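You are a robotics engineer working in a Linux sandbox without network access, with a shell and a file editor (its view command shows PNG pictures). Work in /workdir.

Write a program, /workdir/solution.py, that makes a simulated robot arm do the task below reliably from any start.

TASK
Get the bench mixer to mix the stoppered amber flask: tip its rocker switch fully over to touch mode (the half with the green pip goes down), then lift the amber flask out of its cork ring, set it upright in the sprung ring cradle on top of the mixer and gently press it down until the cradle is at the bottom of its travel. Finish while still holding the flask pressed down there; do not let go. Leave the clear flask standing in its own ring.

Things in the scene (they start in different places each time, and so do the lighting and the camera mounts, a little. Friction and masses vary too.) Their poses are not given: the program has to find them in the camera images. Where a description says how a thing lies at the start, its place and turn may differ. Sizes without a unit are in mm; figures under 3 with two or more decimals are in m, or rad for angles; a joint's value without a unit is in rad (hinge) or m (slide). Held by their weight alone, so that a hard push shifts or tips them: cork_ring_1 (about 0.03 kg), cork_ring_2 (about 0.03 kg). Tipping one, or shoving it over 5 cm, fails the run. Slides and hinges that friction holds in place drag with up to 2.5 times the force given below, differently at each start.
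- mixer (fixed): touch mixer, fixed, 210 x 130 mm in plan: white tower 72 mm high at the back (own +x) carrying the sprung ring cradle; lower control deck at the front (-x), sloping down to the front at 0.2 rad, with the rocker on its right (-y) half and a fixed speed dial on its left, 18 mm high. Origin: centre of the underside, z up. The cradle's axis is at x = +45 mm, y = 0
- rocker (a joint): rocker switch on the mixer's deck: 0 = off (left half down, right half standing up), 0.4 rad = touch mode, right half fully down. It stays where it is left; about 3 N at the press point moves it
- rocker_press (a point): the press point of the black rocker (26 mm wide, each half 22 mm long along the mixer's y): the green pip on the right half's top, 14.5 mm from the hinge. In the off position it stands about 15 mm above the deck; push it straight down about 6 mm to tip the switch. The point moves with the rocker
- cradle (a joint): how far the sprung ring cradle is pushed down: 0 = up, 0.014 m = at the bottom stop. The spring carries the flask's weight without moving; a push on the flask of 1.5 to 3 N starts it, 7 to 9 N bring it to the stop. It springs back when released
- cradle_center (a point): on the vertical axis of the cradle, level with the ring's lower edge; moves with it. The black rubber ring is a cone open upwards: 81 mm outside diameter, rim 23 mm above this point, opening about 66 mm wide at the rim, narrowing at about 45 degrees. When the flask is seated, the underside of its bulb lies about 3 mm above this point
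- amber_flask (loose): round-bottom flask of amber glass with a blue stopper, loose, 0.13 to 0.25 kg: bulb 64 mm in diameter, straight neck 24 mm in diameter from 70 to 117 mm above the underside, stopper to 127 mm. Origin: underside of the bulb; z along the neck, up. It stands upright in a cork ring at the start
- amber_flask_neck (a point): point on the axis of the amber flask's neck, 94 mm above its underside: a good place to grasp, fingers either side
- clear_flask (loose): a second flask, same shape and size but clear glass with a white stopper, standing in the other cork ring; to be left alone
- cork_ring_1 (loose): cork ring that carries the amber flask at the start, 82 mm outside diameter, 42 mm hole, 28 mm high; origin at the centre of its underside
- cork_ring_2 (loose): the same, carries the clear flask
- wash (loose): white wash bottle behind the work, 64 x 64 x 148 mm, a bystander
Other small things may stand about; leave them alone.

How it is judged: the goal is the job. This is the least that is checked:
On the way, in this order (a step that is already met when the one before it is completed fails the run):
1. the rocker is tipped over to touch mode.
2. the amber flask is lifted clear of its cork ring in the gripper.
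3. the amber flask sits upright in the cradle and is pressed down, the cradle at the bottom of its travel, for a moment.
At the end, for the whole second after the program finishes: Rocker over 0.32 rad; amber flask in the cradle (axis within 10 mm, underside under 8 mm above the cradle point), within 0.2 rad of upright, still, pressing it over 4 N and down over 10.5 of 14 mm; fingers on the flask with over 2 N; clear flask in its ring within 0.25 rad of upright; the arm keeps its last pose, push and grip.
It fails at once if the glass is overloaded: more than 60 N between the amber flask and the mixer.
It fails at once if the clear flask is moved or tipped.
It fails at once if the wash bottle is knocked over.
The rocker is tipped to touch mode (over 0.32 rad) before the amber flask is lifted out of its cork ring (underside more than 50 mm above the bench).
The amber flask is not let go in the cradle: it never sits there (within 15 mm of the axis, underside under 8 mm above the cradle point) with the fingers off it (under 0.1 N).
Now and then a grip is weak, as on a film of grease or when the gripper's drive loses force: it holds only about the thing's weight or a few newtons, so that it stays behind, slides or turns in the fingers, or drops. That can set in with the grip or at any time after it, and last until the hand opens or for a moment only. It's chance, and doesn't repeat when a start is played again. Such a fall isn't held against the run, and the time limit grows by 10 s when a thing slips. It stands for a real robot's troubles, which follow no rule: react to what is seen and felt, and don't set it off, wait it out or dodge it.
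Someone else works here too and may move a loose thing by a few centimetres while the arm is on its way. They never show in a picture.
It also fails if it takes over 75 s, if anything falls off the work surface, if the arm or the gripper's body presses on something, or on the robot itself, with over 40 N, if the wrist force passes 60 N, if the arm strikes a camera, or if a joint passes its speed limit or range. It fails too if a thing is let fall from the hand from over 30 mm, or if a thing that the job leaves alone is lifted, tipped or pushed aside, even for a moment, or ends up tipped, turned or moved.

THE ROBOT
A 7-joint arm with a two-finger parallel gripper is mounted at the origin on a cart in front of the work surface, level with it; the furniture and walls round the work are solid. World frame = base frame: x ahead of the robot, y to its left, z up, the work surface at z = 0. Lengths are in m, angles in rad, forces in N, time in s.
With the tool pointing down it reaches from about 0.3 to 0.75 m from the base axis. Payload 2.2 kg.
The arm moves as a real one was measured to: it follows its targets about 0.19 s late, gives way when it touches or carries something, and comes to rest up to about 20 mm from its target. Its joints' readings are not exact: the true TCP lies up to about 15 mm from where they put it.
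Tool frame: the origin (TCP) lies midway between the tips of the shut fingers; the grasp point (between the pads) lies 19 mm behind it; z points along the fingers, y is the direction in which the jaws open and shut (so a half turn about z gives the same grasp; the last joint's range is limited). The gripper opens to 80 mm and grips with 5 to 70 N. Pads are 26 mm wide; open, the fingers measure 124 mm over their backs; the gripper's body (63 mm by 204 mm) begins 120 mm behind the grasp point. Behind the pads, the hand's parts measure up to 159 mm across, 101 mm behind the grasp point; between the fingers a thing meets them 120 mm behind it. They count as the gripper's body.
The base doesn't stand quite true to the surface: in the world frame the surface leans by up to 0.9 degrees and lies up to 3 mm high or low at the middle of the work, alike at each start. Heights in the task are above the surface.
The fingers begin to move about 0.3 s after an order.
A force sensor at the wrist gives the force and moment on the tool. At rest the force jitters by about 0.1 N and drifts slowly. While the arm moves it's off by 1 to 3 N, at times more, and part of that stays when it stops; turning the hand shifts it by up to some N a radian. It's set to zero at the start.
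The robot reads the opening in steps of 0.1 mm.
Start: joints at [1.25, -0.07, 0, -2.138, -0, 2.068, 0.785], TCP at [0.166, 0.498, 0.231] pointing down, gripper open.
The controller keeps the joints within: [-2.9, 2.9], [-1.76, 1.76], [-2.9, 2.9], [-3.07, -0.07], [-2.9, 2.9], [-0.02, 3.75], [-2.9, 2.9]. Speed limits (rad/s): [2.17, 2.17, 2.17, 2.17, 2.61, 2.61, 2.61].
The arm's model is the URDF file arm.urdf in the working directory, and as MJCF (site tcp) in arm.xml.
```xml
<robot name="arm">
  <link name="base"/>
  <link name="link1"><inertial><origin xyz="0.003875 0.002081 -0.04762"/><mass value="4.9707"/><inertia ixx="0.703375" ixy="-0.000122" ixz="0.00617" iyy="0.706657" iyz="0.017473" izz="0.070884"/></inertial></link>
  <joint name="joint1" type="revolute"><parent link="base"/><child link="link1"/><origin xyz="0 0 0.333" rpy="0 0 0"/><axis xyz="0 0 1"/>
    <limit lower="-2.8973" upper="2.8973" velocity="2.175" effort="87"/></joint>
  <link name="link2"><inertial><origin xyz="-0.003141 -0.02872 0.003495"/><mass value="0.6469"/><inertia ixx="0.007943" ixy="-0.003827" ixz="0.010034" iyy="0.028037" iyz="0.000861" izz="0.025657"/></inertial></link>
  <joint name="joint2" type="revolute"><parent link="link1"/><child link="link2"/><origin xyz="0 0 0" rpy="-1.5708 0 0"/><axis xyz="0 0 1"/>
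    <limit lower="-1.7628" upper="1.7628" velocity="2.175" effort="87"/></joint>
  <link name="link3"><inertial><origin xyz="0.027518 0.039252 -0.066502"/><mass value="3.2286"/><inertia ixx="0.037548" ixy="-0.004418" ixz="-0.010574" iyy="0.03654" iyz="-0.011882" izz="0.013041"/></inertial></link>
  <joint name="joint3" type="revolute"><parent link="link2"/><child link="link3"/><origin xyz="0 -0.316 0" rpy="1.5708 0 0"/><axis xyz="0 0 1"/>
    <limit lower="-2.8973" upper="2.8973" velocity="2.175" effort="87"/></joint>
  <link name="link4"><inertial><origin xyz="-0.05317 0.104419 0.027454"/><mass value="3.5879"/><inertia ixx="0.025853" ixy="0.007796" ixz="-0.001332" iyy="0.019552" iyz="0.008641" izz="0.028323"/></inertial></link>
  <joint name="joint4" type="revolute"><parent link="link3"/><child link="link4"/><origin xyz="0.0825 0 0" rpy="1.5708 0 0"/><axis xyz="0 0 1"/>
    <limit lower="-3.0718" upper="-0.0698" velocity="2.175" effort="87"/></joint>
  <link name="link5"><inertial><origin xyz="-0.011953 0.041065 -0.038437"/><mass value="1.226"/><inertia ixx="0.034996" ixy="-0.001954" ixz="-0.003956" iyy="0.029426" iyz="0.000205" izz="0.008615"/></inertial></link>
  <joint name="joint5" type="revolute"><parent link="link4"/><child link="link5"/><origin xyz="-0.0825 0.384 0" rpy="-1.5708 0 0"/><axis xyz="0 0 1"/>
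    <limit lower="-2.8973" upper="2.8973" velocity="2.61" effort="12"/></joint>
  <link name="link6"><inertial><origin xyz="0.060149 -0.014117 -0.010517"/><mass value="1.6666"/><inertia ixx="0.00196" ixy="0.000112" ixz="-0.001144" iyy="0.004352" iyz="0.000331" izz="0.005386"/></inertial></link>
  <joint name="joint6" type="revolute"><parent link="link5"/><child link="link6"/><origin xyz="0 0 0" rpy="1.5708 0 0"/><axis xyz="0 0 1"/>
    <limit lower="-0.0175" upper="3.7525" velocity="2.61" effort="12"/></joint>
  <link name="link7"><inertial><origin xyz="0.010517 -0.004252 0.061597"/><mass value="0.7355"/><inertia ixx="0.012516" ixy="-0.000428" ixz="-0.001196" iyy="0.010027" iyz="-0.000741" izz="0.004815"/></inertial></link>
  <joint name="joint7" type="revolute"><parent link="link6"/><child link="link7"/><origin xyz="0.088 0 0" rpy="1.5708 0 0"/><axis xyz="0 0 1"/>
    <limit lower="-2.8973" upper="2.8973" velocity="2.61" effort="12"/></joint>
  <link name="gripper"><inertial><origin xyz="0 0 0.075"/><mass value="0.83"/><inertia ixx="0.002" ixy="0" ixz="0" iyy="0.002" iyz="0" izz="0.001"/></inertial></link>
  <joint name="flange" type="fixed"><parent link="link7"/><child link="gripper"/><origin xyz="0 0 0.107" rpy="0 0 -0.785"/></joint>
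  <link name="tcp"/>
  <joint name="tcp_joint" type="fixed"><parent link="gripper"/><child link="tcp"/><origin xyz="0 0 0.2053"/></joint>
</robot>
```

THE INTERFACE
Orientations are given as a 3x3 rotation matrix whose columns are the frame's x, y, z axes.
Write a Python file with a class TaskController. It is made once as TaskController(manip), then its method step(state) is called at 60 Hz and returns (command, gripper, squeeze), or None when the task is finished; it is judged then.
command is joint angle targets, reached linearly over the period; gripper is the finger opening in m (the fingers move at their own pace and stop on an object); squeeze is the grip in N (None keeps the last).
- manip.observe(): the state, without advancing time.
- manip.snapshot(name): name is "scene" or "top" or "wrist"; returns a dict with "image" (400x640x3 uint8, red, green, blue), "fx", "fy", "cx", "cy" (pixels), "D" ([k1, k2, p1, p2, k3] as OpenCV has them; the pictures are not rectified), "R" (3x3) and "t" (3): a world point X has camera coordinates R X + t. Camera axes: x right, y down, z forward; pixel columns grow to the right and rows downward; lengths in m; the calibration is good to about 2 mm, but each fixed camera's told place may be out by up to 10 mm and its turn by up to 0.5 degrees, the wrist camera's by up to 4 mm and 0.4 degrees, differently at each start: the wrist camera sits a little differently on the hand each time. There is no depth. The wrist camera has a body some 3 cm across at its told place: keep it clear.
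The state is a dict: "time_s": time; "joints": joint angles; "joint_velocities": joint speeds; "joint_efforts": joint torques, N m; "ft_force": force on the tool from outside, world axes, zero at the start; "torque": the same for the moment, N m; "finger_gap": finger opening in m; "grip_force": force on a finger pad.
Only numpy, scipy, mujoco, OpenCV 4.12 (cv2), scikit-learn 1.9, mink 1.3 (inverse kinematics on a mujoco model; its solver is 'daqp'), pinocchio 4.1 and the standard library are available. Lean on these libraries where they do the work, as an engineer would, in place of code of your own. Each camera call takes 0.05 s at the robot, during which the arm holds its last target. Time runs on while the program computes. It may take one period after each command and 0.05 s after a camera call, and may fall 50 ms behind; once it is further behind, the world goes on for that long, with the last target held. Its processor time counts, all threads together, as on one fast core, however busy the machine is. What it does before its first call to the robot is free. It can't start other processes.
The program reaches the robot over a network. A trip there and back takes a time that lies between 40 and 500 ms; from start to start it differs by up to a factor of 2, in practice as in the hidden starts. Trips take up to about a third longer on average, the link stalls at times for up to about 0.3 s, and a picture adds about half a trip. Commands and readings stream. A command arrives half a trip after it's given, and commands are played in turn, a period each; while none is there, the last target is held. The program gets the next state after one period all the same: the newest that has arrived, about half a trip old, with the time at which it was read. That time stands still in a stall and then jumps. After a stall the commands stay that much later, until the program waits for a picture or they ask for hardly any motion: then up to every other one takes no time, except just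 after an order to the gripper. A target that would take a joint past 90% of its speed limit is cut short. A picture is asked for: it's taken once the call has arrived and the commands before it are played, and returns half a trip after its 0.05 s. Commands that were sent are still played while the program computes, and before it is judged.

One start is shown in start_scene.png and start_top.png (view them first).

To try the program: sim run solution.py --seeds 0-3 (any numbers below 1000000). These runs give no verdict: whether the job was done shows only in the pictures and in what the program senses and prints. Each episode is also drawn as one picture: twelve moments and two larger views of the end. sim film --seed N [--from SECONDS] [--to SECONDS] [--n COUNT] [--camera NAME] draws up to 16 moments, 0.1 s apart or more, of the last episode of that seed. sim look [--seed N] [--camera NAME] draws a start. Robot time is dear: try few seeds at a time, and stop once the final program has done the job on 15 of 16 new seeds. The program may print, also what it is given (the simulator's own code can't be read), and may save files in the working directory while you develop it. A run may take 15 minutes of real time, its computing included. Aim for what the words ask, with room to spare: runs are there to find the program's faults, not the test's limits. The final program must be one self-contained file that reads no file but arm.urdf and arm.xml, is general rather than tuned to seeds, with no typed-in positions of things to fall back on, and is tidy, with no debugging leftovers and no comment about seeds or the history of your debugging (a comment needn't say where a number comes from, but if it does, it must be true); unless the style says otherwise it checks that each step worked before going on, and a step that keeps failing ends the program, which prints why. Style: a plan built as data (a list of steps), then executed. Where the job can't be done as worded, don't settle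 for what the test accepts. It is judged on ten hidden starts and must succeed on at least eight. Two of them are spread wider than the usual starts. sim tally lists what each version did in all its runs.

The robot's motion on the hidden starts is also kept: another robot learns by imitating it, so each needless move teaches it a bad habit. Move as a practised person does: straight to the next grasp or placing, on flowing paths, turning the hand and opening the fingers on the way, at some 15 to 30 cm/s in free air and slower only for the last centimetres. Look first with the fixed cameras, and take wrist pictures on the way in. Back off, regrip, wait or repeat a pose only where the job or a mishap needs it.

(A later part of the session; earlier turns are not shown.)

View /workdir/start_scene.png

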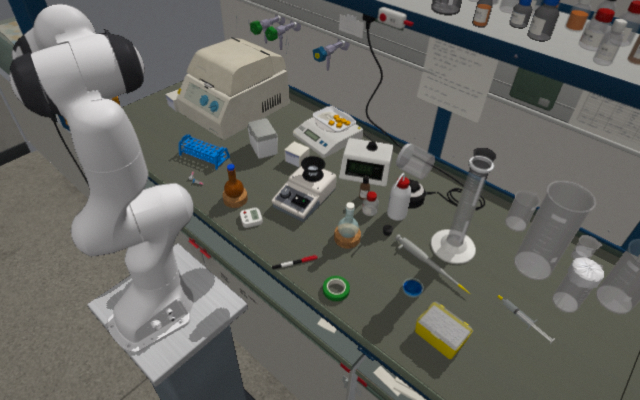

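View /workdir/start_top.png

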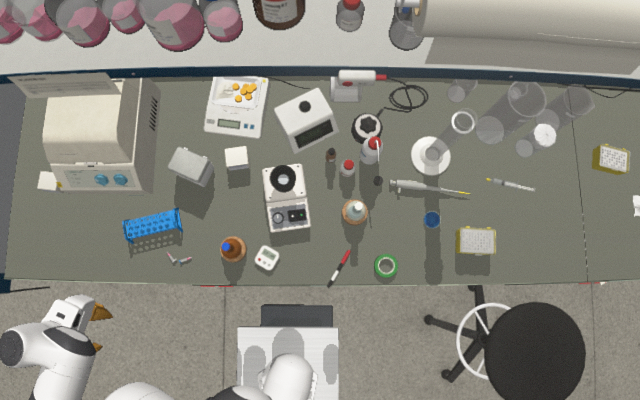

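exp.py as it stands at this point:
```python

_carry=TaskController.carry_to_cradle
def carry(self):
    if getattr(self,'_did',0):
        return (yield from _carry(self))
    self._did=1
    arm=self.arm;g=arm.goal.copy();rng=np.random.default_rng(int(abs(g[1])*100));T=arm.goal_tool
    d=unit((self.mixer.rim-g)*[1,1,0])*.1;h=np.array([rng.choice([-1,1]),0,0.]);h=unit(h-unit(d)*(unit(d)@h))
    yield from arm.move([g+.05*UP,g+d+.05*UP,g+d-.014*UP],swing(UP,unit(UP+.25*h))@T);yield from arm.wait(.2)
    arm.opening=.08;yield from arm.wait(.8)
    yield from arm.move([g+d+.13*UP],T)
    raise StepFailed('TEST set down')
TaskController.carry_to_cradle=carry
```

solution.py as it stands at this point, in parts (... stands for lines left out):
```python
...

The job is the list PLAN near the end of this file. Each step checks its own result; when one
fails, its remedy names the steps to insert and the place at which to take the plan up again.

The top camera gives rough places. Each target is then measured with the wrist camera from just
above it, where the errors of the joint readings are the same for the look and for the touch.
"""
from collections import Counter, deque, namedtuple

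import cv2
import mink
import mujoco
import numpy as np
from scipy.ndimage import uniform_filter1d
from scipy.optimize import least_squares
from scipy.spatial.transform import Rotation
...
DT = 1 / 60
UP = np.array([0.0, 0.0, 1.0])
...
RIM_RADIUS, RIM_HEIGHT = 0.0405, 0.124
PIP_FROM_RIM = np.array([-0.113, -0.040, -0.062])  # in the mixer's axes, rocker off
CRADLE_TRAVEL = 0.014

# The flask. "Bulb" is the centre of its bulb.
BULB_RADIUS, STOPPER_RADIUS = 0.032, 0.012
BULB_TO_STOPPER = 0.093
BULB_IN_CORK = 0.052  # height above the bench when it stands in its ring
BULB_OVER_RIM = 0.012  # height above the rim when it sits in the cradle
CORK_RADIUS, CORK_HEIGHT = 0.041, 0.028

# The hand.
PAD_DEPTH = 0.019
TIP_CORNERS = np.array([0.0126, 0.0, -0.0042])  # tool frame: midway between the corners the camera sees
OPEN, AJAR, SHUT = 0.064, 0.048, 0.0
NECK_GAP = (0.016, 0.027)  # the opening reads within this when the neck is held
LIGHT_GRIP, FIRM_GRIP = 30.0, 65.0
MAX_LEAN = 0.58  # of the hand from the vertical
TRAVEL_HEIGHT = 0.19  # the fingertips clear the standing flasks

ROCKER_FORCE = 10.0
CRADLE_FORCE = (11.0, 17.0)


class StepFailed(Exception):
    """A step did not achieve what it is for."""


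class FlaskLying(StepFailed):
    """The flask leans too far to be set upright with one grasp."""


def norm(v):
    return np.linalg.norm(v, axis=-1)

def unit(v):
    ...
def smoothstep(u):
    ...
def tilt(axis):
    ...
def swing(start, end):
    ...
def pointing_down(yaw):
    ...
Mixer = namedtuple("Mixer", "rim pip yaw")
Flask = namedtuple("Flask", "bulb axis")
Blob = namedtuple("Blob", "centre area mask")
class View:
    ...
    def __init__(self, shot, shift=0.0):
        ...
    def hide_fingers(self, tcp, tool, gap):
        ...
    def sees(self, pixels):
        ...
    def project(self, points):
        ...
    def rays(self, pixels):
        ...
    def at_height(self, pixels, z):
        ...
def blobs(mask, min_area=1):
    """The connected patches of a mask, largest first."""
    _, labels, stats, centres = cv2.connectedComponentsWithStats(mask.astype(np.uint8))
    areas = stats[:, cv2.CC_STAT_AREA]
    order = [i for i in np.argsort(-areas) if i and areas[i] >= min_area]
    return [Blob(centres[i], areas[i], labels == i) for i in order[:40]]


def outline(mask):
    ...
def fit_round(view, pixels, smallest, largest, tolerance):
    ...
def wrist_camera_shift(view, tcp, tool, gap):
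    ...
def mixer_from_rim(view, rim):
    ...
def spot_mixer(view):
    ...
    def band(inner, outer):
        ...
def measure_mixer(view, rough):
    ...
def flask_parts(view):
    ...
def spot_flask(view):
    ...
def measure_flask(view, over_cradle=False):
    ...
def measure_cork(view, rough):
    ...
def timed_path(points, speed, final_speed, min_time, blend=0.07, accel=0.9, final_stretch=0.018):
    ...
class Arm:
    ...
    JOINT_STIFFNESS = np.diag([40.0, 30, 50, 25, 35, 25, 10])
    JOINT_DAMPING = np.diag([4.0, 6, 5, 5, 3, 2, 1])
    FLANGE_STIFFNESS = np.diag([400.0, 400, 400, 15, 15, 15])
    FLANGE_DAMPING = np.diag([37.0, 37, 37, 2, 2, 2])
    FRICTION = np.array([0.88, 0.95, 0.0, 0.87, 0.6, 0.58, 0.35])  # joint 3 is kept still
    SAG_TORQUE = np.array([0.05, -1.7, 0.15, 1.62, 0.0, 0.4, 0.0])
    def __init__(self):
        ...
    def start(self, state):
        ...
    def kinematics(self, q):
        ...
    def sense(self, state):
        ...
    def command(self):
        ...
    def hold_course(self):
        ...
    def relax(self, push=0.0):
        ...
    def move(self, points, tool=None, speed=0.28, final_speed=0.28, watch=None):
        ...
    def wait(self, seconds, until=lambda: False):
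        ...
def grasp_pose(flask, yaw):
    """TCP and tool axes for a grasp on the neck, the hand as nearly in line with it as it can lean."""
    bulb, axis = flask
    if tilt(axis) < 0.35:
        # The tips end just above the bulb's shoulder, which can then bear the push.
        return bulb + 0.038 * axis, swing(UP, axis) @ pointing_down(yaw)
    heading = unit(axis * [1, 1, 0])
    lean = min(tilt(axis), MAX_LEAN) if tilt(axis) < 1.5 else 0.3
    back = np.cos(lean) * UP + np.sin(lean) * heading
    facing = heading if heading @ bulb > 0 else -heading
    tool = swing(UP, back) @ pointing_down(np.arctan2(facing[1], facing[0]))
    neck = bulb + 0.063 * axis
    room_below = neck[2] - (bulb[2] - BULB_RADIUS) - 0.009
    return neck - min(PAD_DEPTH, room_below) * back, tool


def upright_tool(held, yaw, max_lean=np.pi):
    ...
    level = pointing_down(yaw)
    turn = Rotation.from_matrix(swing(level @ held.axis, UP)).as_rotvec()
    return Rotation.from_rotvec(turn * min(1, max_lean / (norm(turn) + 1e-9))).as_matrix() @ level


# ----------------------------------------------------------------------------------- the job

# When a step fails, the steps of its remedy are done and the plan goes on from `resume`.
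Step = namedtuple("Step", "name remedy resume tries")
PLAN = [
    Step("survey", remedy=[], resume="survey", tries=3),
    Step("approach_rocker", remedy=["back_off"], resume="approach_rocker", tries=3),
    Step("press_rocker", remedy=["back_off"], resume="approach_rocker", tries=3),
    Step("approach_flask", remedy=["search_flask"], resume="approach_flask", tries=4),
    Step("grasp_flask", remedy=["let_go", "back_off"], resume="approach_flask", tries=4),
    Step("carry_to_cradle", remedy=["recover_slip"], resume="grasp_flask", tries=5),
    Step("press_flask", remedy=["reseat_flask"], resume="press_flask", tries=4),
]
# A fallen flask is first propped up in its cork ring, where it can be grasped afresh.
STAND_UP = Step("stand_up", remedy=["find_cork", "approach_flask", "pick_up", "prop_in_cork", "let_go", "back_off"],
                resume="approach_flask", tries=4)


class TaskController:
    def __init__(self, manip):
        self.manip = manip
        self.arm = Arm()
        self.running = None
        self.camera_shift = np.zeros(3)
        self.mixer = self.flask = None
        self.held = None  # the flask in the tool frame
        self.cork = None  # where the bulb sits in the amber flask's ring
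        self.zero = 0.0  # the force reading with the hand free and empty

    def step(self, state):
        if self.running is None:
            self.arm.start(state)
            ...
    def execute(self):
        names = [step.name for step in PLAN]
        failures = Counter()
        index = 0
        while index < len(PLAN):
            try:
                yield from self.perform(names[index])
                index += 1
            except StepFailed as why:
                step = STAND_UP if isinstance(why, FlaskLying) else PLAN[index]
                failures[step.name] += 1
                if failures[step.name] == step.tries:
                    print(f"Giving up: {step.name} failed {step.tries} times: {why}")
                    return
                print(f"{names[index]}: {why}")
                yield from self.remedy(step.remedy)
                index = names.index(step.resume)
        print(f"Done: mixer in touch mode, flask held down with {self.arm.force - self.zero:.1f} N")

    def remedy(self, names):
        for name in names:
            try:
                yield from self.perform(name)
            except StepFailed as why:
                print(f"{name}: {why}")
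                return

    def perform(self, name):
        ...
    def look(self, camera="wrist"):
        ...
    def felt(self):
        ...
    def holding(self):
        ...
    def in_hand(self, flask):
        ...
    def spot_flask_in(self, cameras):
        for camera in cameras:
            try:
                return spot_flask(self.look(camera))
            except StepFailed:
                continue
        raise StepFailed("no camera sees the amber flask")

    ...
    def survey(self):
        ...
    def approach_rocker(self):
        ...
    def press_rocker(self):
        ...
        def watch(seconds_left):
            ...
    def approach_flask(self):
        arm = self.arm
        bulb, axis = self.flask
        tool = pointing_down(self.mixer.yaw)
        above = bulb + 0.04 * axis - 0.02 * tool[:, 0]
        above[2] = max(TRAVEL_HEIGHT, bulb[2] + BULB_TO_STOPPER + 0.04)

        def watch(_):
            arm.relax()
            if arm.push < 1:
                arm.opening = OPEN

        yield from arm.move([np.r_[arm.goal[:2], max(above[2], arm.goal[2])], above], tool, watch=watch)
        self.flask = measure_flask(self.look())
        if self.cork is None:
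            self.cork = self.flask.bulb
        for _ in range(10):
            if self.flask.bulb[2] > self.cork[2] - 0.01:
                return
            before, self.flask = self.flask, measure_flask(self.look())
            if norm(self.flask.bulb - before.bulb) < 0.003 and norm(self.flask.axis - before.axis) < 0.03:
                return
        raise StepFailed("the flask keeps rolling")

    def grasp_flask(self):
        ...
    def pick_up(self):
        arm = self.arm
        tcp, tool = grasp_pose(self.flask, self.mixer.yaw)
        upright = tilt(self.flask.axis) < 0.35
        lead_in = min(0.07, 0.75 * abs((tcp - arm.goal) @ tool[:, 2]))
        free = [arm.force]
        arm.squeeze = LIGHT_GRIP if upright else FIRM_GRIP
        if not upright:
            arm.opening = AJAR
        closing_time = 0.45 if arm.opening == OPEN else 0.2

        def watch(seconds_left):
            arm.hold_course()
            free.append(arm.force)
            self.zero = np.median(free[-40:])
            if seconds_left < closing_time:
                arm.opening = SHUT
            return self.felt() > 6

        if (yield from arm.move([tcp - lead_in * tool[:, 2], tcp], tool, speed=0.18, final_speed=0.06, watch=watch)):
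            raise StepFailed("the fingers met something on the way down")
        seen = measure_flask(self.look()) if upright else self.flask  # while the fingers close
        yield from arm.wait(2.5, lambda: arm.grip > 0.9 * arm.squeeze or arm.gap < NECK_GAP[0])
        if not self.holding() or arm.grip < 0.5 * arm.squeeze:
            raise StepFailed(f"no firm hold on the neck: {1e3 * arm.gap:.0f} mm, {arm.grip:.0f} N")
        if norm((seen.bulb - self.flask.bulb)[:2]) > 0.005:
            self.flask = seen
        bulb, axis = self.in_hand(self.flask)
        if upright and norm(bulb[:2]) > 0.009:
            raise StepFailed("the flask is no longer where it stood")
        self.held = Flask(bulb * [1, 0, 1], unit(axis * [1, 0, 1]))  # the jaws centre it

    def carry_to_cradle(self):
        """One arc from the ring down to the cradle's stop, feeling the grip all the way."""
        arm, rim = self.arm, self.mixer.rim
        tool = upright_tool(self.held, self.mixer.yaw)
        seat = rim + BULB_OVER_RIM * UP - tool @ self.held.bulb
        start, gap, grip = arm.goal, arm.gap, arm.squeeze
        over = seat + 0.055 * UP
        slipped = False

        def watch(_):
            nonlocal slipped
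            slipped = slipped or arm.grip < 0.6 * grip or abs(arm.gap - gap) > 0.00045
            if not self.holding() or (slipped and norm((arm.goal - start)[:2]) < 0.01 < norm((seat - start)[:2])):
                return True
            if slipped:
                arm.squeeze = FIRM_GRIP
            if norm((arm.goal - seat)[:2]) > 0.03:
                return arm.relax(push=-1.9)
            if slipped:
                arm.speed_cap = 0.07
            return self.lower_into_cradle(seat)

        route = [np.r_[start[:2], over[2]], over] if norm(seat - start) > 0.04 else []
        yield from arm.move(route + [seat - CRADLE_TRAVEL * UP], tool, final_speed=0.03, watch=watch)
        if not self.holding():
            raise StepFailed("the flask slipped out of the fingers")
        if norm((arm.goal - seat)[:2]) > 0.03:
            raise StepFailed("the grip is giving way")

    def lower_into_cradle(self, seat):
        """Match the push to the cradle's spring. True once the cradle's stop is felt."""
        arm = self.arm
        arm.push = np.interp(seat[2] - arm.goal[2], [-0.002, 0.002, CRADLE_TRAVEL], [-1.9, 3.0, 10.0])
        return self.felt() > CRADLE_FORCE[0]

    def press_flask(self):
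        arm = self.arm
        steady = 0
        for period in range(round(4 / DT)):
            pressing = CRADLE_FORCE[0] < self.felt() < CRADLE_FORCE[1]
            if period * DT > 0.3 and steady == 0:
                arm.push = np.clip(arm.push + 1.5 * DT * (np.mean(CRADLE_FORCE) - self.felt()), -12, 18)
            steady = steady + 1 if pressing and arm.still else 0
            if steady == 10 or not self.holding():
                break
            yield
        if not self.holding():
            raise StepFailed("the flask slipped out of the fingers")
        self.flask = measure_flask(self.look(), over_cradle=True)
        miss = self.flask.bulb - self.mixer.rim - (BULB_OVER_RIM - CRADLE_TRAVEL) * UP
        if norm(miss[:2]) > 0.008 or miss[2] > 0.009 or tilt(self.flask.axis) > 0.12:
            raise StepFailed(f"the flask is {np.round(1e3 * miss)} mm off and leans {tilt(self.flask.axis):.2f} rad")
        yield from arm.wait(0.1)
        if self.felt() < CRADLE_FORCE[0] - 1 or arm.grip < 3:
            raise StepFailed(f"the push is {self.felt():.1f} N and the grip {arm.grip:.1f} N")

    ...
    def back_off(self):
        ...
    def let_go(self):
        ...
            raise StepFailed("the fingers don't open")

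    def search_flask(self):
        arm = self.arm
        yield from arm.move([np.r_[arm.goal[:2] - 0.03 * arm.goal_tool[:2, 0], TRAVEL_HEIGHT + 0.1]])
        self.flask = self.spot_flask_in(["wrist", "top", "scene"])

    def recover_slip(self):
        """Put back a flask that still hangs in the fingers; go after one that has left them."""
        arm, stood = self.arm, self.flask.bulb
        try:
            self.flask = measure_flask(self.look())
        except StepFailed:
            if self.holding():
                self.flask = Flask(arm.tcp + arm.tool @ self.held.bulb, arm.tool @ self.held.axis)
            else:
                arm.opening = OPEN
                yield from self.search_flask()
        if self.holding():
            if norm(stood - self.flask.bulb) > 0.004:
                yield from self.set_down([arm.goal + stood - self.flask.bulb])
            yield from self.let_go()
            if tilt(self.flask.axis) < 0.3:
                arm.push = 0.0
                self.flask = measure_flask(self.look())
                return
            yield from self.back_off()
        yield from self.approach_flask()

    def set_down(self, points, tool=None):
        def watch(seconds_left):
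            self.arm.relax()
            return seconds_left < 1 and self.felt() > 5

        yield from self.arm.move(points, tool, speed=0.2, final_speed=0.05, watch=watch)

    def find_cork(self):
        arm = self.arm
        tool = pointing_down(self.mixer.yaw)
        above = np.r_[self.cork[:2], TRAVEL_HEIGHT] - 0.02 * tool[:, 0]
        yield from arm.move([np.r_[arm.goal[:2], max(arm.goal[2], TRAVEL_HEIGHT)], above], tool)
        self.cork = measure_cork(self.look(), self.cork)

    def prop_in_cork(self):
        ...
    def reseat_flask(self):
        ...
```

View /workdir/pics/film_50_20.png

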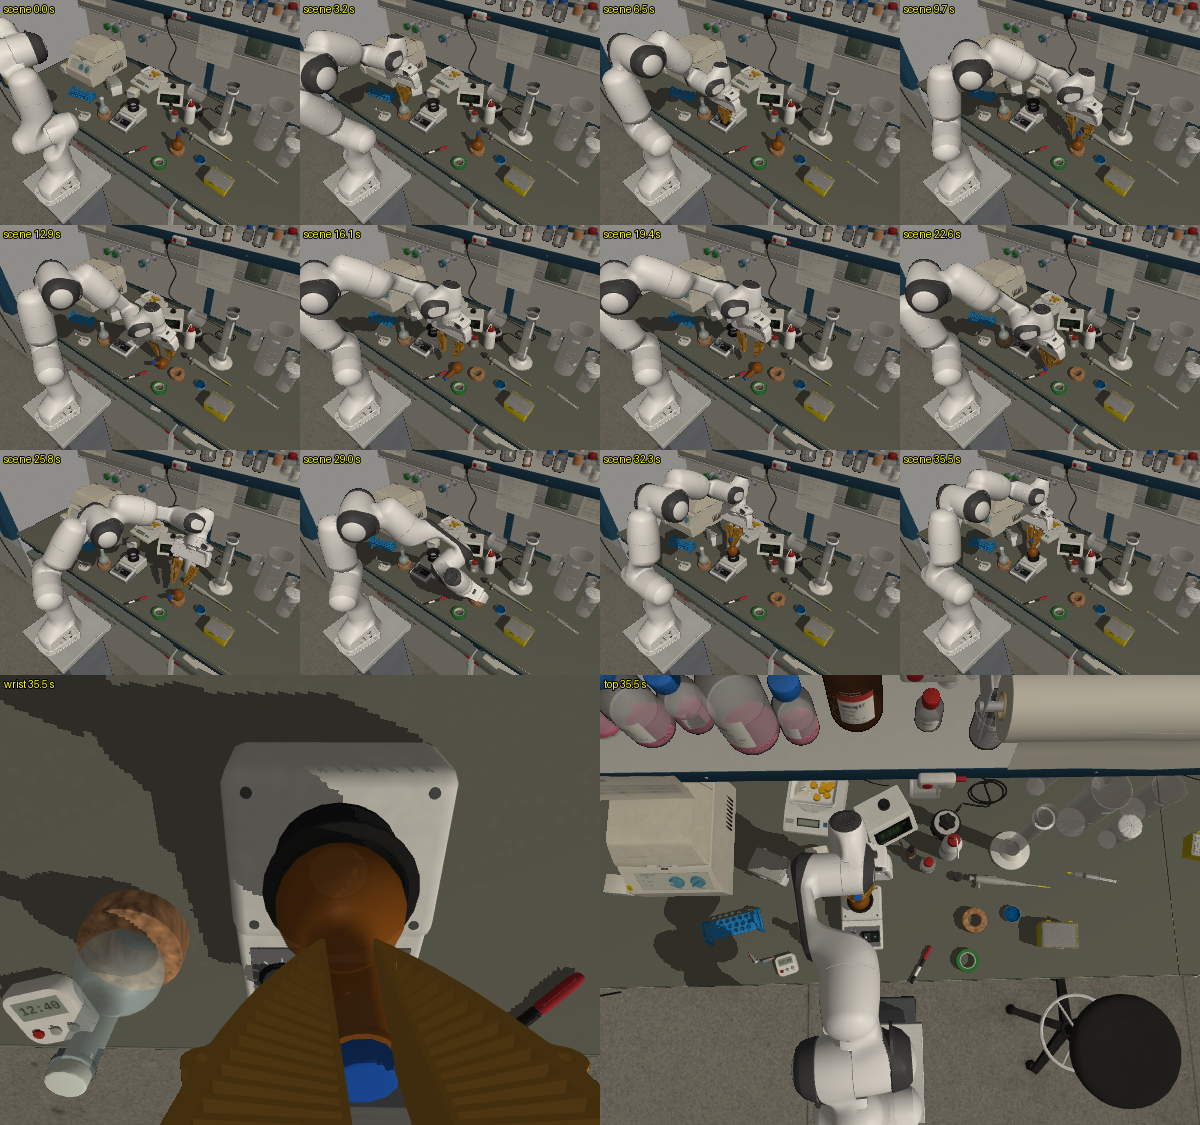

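```bash
cd /workdir; python - <<'E'
s=open('solution.py').read()
def R(a,b):
    global s
    assert s.count(a)==1,a
    s=s.replace(a,b)
def B(a,b,new):
    global s
    i=s.index(a);j=s.index(b,i);s=s[:i]+new+s[j:]
R("from collections import Counter, deque, namedtuple\n","from collections import Counter, deque, namedtuple\nfrom contextlib import suppress\n")
R("0.064, 0.048, 0.0","0.08, 0.05, 0.0")
R("closing_time = 0.45 if","closing_time = 0.6 if")
R("[-1.9, 3.0, 10.0]","[-FLASK_WEIGHT, 3.0, 10.5]")
R("push=-1.9","push=-FLASK_WEIGHT")
R("CORK_RADIUS, CORK_HEIGHT =","FLASK_WEIGHT = 1.9  # the middle of its range\nCORK_RADIUS, CORK_HEIGHT =")
R("ROCKER_FORCE = 10.0\nCRADLE_FORCE = (11.0, 17.0)","ROCKER_FORCE = 10.0  # the stiffest rocker needs 7.5 N\nCRADLE_FORCE = (11.0, 17.0)  # the stiffest cradle needs 9 N")
R('''class FlaskLying(''','''class WeakGrip(StepFailed):
    """The grip gives way while the flask is still in or over its ring."""


class FlaskLost(StepFailed):
    """The flask has left the fingers."""


class FlaskLying(''')
B("# When a step fails, the steps","class TaskController",'''# When a step fails, the steps of its remedy are done and the plan goes on from `resume`.
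Step = namedtuple("Step", "name remedy")
Remedy = namedtuple("Remedy", "steps resume")
PLAN = [
    Step("survey", Remedy([], resume="survey")),
    Step("approach_rocker", Remedy(["back_off"], resume="approach_rocker")),
    Step("press_rocker", Remedy(["back_off"], resume="approach_rocker")),
    Step("approach_flask", Remedy(["search_flask"], resume="approach_flask")),
    Step("grasp_flask", Remedy(["let_go", "back_off"], resume="approach_flask")),
    Step("carry_to_cradle", Remedy(["put_back"], resume="grasp_flask")),
    Step("press_flask", Remedy(["reseat_flask"], resume="press_flask")),
]
# These mishaps have their own remedies, whichever step meets them. A fallen flask is propped up
# in its cork ring, where it can be grasped afresh.
MISHAPS = {
    WeakGrip: Remedy(["put_back"], resume="grasp_flask"),
    FlaskLost: Remedy(["look_after_flask"], resume="approach_flask"),
    FlaskLying: Remedy(["find_cork", "approach_flask", "pick_up", "prop_in_cork", "let_go", "back_off"],
                       resume="approach_flask"),
}
MAX_FAILURES = 4  # of one step in one way


''')
B("                step = STAND_UP if","        print(f\"Done",'''                step, kind = PLAN[index], type(why)
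                failures[step.name, kind] += 1
                if failures[step.name, kind] == MAX_FAILURES:
                    print(f"Giving up: {step.name} failed {MAX_FAILURES} times: {why}")
                    return
                print(f"{step.name}: {why}")
                remedy = MISHAPS.get(kind, step.remedy)
                yield from self.recover(remedy.steps)
                index = names.index(remedy.resume)
''')
R("def remedy(self, names)","def recover(self, names)")
R('''            try:
                return spot_flask(self.look(camera))
            except StepFailed:
                continue
''','''            with suppress(StepFailed):
                return spot_flask(self.look(camera))
''')
R('''        yield from arm.move([np.r_[arm.goal[:2], max(above[2], arm.goal[2])], above], tool, watch=watch)
''','''        if self.holding():
            yield from self.let_go()
        yield from arm.move([np.r_[arm.goal[:2], max(above[2], arm.goal[2])], above], tool, watch=watch)
''')
R('''        for _ in range(10):
            if self.flask.bulb[2] > self.cork[2] - 0.01:
                return
''','''        if self.flask.bulb[2] < self.cork[2] - 0.01:
            self.watch_flask_settle()

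    def watch_flask_settle(self):
        for _ in range(10):
''')
B("        yield from arm.wait(2.5, lambda: arm.grip > 0.9","    def carry_to_cradle",'''        if norm((seen.bulb - self.flask.bulb)[:2]) > 0.005:
            self.flask = seen
        if upright and norm(self.in_hand(self.flask).bulb[:2]) > 0.009:
            raise StepFailed("the flask is no longer where it stood")
        yield from arm.wait(2.5, lambda: arm.gap < NECK_GAP[0] or (self.holding() and arm.grip > 2))
        firm = yield from arm.wait(0.4, lambda: arm.grip > 0.9 * arm.squeeze)
        if not self.holding():
            raise StepFailed(f"the fingers closed to {1e3 * arm.gap:.0f} mm, which is not the neck")
        bulb, axis = self.in_hand(self.flask)
        self.held = Flask(bulb * [1, 0, 1], unit(axis * [1, 0, 1]))  # the jaws centre it
        if not firm:
            raise WeakGrip(f"the grip is only {arm.grip:.0f} N")

''')
s=s.replace('raise StepFailed("the flask slipped out of the fingers")','raise FlaskLost("the flask slipped out of the fingers")')
R('raise StepFailed("the grip is giving way")','raise WeakGrip("the grip is giving way")')
R('''        """One arc from the ring down to the cradle's stop, feeling the grip all the way."""''','''        """One arc from the ring down to the cradle's stop, feeling the grip all the way.

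        A slip over the ring stops the arm. Further on, the hand tightens and lands more carefully.
        """''')
B("    def recover_slip","    def set_down",'''    def look_after_flask(self):
        """See where the flask went. If the fingers hide it, it is first sought where it stood."""
        self.arm.opening = OPEN
        with suppress(StepFailed):
            self.flask = measure_flask(self.look())

    def put_back(self):
        """Lower the flask by as much as it has risen, and open the fingers for a fresh grip."""
        arm, stood = self.arm, self.flask.bulb
        bulb = arm.goal + arm.goal_tool @ self.held.bulb
        with suppress(StepFailed):
            bulb = measure_flask(self.look()).bulb
        if self.holding() and norm(stood - bulb) > 0.004:
            yield from self.set_down([arm.goal + stood - bulb])
        for _ in self.let_go():
            arm.relax()
            yield
        self.flask = measure_flask(self.look())
        if tilt(self.flask.axis) > UPRIGHT or norm(self.in_hand(self.flask).bulb[:2]) > 0.02:
            yield from self.back_off()

''')
s=s.replace("look_after_flask","glance_at_flask").replace("tilt(axis) < 0.35","tilt(axis) < UPRIGHT").replace("tilt(self.flask.axis) < 0.35","tilt(self.flask.axis) < UPRIGHT")
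R("FLASK_WEIGHT = 1.9","UPRIGHT = 0.35  # up to this lean it is grasped as a standing flask\nFLASK_WEIGHT = 1.9")
R("        self.cork = measure_cork(self.look(), self.cork)","        with suppress(StepFailed):  # if it is hidden, it is taken to be where it was last seen\n            self.cork = measure_cork(self.look(), self.cork)")
R("order[:40]","order[:80]")
open('solution.py','w').write(s)
E
python -m pyflakes solution.py 2>&1 | head; sed -i 's/rng.choice(\[-1,1\])/1/' exp.py
cat solution.py exp.py devtail.py > dev.py; sim run dev.py --seeds 4,25 | cut -c1-180 | grep -v -e "[0-9] survey" -e "[0-9] .*_rocker"
cat > exp2.py <<'E'

_step=TaskController.step;_carry=TaskController.carry_to_cradle
def carry(self):
    self._n=getattr(self,'_n',0)+1;self._loose=self._n==1
    yield from _carry(self)
def step(self,st):
    r=_step(self,st)
    if r is not None and getattr(self,'_loose',0):
        if r[1]>0: self._loose=0
        else: return r[0],(.0255 if self.arm.tcp[2]<.12 else 0),r[2]
    return r
TaskController.carry_to_cradle=carry;TaskController.step=step
E
cat solution.py exp2.py devtail.py > dev.py; sim run dev.py --seeds 23 | cut -c1-180
```

```text
seed 4: ran (34.18 s, 0.05 s of it while the program computed)
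  peaks (forces smoothed over 0.04 s; joint_speed as a share of its limit): {'wrist_N': 16.31, 'joint_speed': 0.54}
  printed:
    ID 777694 [ 0.0002  0.0023 -0.0016]
      8.3 approach_flask   tcp [0.3451 0.2804 0.1897] err [-0.1 -0.4 -0.3] F 0.7 gap 80.0 grip 0 [0.378  0.2779 0.0518] [-0.0102 -0.0055  0.9999]
     10.6 grasp_flask      tcp [0.3785 0.2774 0.0898] err [ 1.  -0.3 -0. ] F -0.2 gap 21.6 grip 30 [0.378  0.2779 0.0518] [-0.0102 -0.0055  0.9999]
     13.8 carry_to_cradle  tcp [0.4341 0.1925 0.1894] err [  5.4   0.8 -30.5] F -0.1 gap 80.0 grip 0 [0.378  0.2779 0.0518] [-0.0102 -0.0055  0.9999]
    carry_to_cradle: TEST set down
     15.2 put_back         tcp [0.4299 0.1907 0.238 ] err [  1.6  -0.8 -31.9] F -3.1 gap 80.0 grip 0 [0.492  0.271  0.0344] [ 0.9775 -0.0107 -0.2109]
     15.2 grasp_flask      tcp [0.4299 0.1907 0.238 ] err [  1.6  -0.8 -31.9] F -3.1 gap 80.0 grip 0 [0.492  0.271  0.0344] [ 0.9775 -0.0107 -0.2109]
    grasp_flask: the flask is lying down
     16.2 find_cork        tcp [0.3601 0.2821 0.1897] err [ 1.3 -1.3 -0.3] F -1.9 gap 80.0 grip 0 [0.492  0.271  0.0344] [ 0.9775 -0.0107 -0.2109]
     17.7 approach_flask   tcp [0.5121 0.2755 0.1893] err [ 0.2 -0.6 -0.7] F -0.9 gap 80.0 grip 0 [0.4925 0.2729 0.0325] [ 0.9755 -0.0417 -0.216 ]
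     20.9 pick_up          tcp [0.5526 0.2705 0.0078] err [ 1.4  0.1 -2.2] F 0.5 gap 20.4 grip 65 [0.4925 0.2729 0.0325] [ 0.9755 -0.0417 -0.216 ]
     23.5 prop_in_cork     tcp [0.4292 0.2624 0.0898] err [-3.5 -0.4  7.5] F -3.2 gap 20.4 grip 65 [0.3775 0.2787 0.0518] [ 0.7583 -0.2189  0.614 ]
     24.2 let_go           tcp [0.432  0.2649 0.0828] err [-0.6  2.2  0.5] F -0.6 gap 38.6 grip 0 [0.3775 0.2787 0.0518] [ 0.7583 -0.2189  0.614 ]
     25.1 back_off         tcp [0.4105 0.275  0.1598] err [  4.1   4.6 -30.2] F -0.3 gap 50.0 grip 0 [0.3775 0.2787 0.0518] [ 0.7583 -0.2189  0.614 ]
     26.0 approach_flask   tcp [0.3889 0.2745 0.189 ] err [ 0.2 -0.9 -1. ] F 0.5 gap 80.0 grip 0 [0.3808 0.2784 0.0522] [ 0.7375 -0.1837  0.6498]
     28.6 grasp_flask      tcp [0.42   0.2684 0.075 ] err [ 2.8 -0.9 -2.2] F 1.0 gap 21.0 grip 65 [0.3808 0.2784 0.0522] [ 0.7375 -0.1837  0.6498]
     31.8 carry_to_cradle  tcp [ 0.5994 -0.0861  0.1749] err [-2.1 -0.1  7.6] F 5.6 gap 21.0 grip 65 [0.3808 0.2784 0.0522] [ 0.7375 -0.1837  0.6498]
     32.6 press_flask      tcp [ 0.5996 -0.0861  0.1714] err [-1.8 -0.1  4. ] F 16.1 gap 21.0 grip 65 [ 0.5911 -0.0847  0.1211] [ 0.0334 -0.0122  0.9994]
    Done: mixer in touch mode, flask held down with 16.1 N
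seed 25: ran (30.55 s)
  peaks (forces smoothed over 0.04 s; joint_speed as a share of its limit): {'wrist_N': 15.89, 'joint_speed': 0.54}
  printed:
    ID 395837 [ 0.0026 -0.0005 -0.0005]
      7.2 approach_flask   tcp [ 0.4288 -0.2748  0.1892] err [ 1.   0.3 -0.8] F -1.0 gap 80.0 grip 0 [ 0.4604 -0.2866  0.0574] [-0.0123  0.0194  0.9997]
      9.2 grasp_flask      tcp [ 0.461  -0.2856  0.0951] err [ 1.1  0.3 -0.3] F -1.1 gap 21.6 grip 30 [ 0.4604 -0.2866  0.0574] [-0.0123  0.0194  0.9997]
     12.3 carry_to_cradle  tcp [ 0.5093 -0.1967  0.2092] err [  4.7  -0.3 -16.2] F 0.6 gap 80.0 grip 0 [ 0.4604 -0.2866  0.0574] [-0.0123  0.0194  0.9997]
    carry_to_cradle: TEST set down
     13.5 put_back         tcp [ 0.5066 -0.1954  0.2607] err [  2.5   0.1 -14.7] F 0.3 gap 80.0 grip 0 [ 0.5586 -0.2215  0.0391] [ 0.891  -0.403  -0.2091]
     13.5 grasp_flask      tcp [ 0.5066 -0.1954  0.2607] err [  2.5   0.1 -14.7] F 0.3 gap 80.0 grip 0 [ 0.5586 -0.2215  0.0391] [ 0.891  -0.403  -0.2091]
    grasp_flask: the flask is lying down
     14.5 find_cork        tcp [ 0.4408 -0.2856  0.1888] err [ 0.4 -0.6 -1.2] F -1.0 gap 80.0 grip 0 [ 0.5586 -0.2215  0.0391] [ 0.891  -0.403  -0.2091]
     15.7 approach_flask   tcp [ 0.5745 -0.2368  0.1889] err [ 0.2 -0.8 -1.1] F -1.9 gap 80.0 grip 0 [ 0.5567 -0.2227  0.0377] [ 0.8887 -0.4047 -0.2154]
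     18.6 pick_up          tcp [ 0.6098 -0.2504  0.0128] err [-0.4 -3.4 -2.3] F 1.7 gap 20.4 grip 65 [ 0.5567 -0.2227  0.0377] [ 0.8887 -0.4047 -0.2154]
     21.0 prop_in_cork     tcp [ 0.5147 -0.2916  0.0973] err [-1.9  0.8  9.6] F -0.4 gap 20.4 grip 65 [ 0.4595 -0.2877  0.0574] [ 0.7856 -0.0649  0.6153]
     21.7 let_go           tcp [ 0.5188 -0.2926  0.0869] err [ 2.2 -0.2 -0.8] F 0.7 gap 40.2 grip 0 [ 0.4595 -0.2877  0.0574] [ 0.7856 -0.0649  0.6153]
     22.5 back_off         tcp [ 0.4951 -0.293   0.1761] err [  5.8  -2.9 -13.9] F 1.2 gap 50.0 grip 0 [ 0.4595 -0.2877  0.0574] [ 0.7856 -0.0649  0.6153]
     23.4 approach_flask   tcp [ 0.4752 -0.2862  0.1879] err [ 4.3  2.4 -2.5] F 0.8 gap 80.0 grip 0 [ 0.4645 -0.2877  0.0574] [ 0.7849 -0.0748  0.6151]
     25.7 grasp_flask      tcp [ 0.5057 -0.2916  0.0782] err [ 2.1 -0.2 -2.1] F 0.4 gap 21.0 grip 65 [ 0.4645 -0.2877  0.0574] [ 0.7849 -0.0748  0.6151]
     28.5 carry_to_cradle  tcp [ 0.6043 -0.0148  0.1728] err [-0.9 -0.7  4.4] F 7.5 gap 21.0 grip 65 [ 0.4645 -0.2877  0.0574] [ 0.7849 -0.0748  0.6151]
     29.1 press_flask      tcp [ 0.6048 -0.0148  0.1716] err [-0.4 -0.8  3.3] F 15.8 gap 21.0 grip 65 [ 0.5944 -0.014   0.1247] [ 0.0314 -0.0104  0.9995]
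    Done: mixer in touch mode, flask held down with 15.8 N
seed 4 drawn, picture: /workdir/pics/film_52_4.png
seed 25 drawn, picture: /workdir/pics/film_52_25.png
2 run
seed 23: ran (19.21 s)
  peaks (forces smoothed over 0.04 s; joint_speed as a share of its limit): {'wrist_N': 12.82, 'joint_speed': 0.3}
  printed:
    ID 622855 [-0.0005 -0.001   0.0025]
      0.0 survey           tcp [0.1648 0.496  0.2265] err [0. 0. 0.] F -0.1 gap 80.5 grip 0 [0.6312 0.0053 0.124 ] [ 0.5179 -0.0001  0.062 ] -0.2925902338599583
      3.4 approach_rocker  tcp [ 0.5424 -0.0068  0.1792] err [ 0.5  0.6 -0.8] F 0.7 gap 0.4 grip 0 [0.6441 0.0104 0.1241] [0.5232 0.0014 0.0621] -0.2661773153609617
      5.9 press_rocker     tcp [0.5212 0.0026 0.0618] err [0.9 0.4 1.7] F 11.5 gap 0.4 grip 6 [0.6441 0.0104 0.1241] [0.5232 0.0014 0.0621] -0.2661773153609617
      7.3 approach_flask   tcp [ 0.5512 -0.1543  0.1895] err [ 1.2  1.5 -0.5] F 0.2 gap 80.0 grip 0 [ 0.5767 -0.1643  0.0556] [-0.0077  0.022   0.9997]
      9.7 grasp_flask      tcp [ 0.5773 -0.1632  0.0921] err [ 1.   0.2 -1.5] F 0.7 gap 21.6 grip 30 [ 0.5767 -0.1643  0.0556] [-0.0077  0.022   0.9997]
     10.5 carry_to_cradle  tcp [ 0.5806 -0.1646  0.1317] err [  0.  -11.8 -67.3] F -1.3 gap 25.4 grip 0 [ 0.5767 -0.1643  0.0556] [-0.0077  0.022   0.9997]
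    carry_to_cradle: the grip is giving way
     11.8 put_back         tcp [ 0.5824 -0.154   0.1975] err [ 1.8 -1.2 -1.5] F 0.6 gap 50.0 grip 0 [ 0.576  -0.1648  0.0552] [-0.0364  0.0171  0.9992]
     14.3 grasp_flask      tcp [ 0.5746 -0.1649  0.0912] err [-0.  -0.7 -1.9] F -0.9 gap 21.6 grip 30 [ 0.576  -0.1648  0.0552] [-0.0364  0.0171  0.9992]
     16.7 carry_to_cradle  tcp [0.6438 0.0097 0.1647] err [-0.3 -0.6  6.5] F 3.7 gap 21.6 grip 30 [ 0.576  -0.1648  0.0552] [-0.0364  0.0171  0.9992]
     17.7 press_flask      tcp [0.6438 0.0098 0.1567] err [-0.3 -0.6 -1.4] F 11.5 gap 21.6 grip 30 [0.643  0.0093 0.1241] [ 0.0143 -0.0008  0.9999]
    Done: mixer in touch mode, flask held down with 11.5 N
seed 23 drawn, picture: /workdir/pics/film_53_23.png
1 run
```

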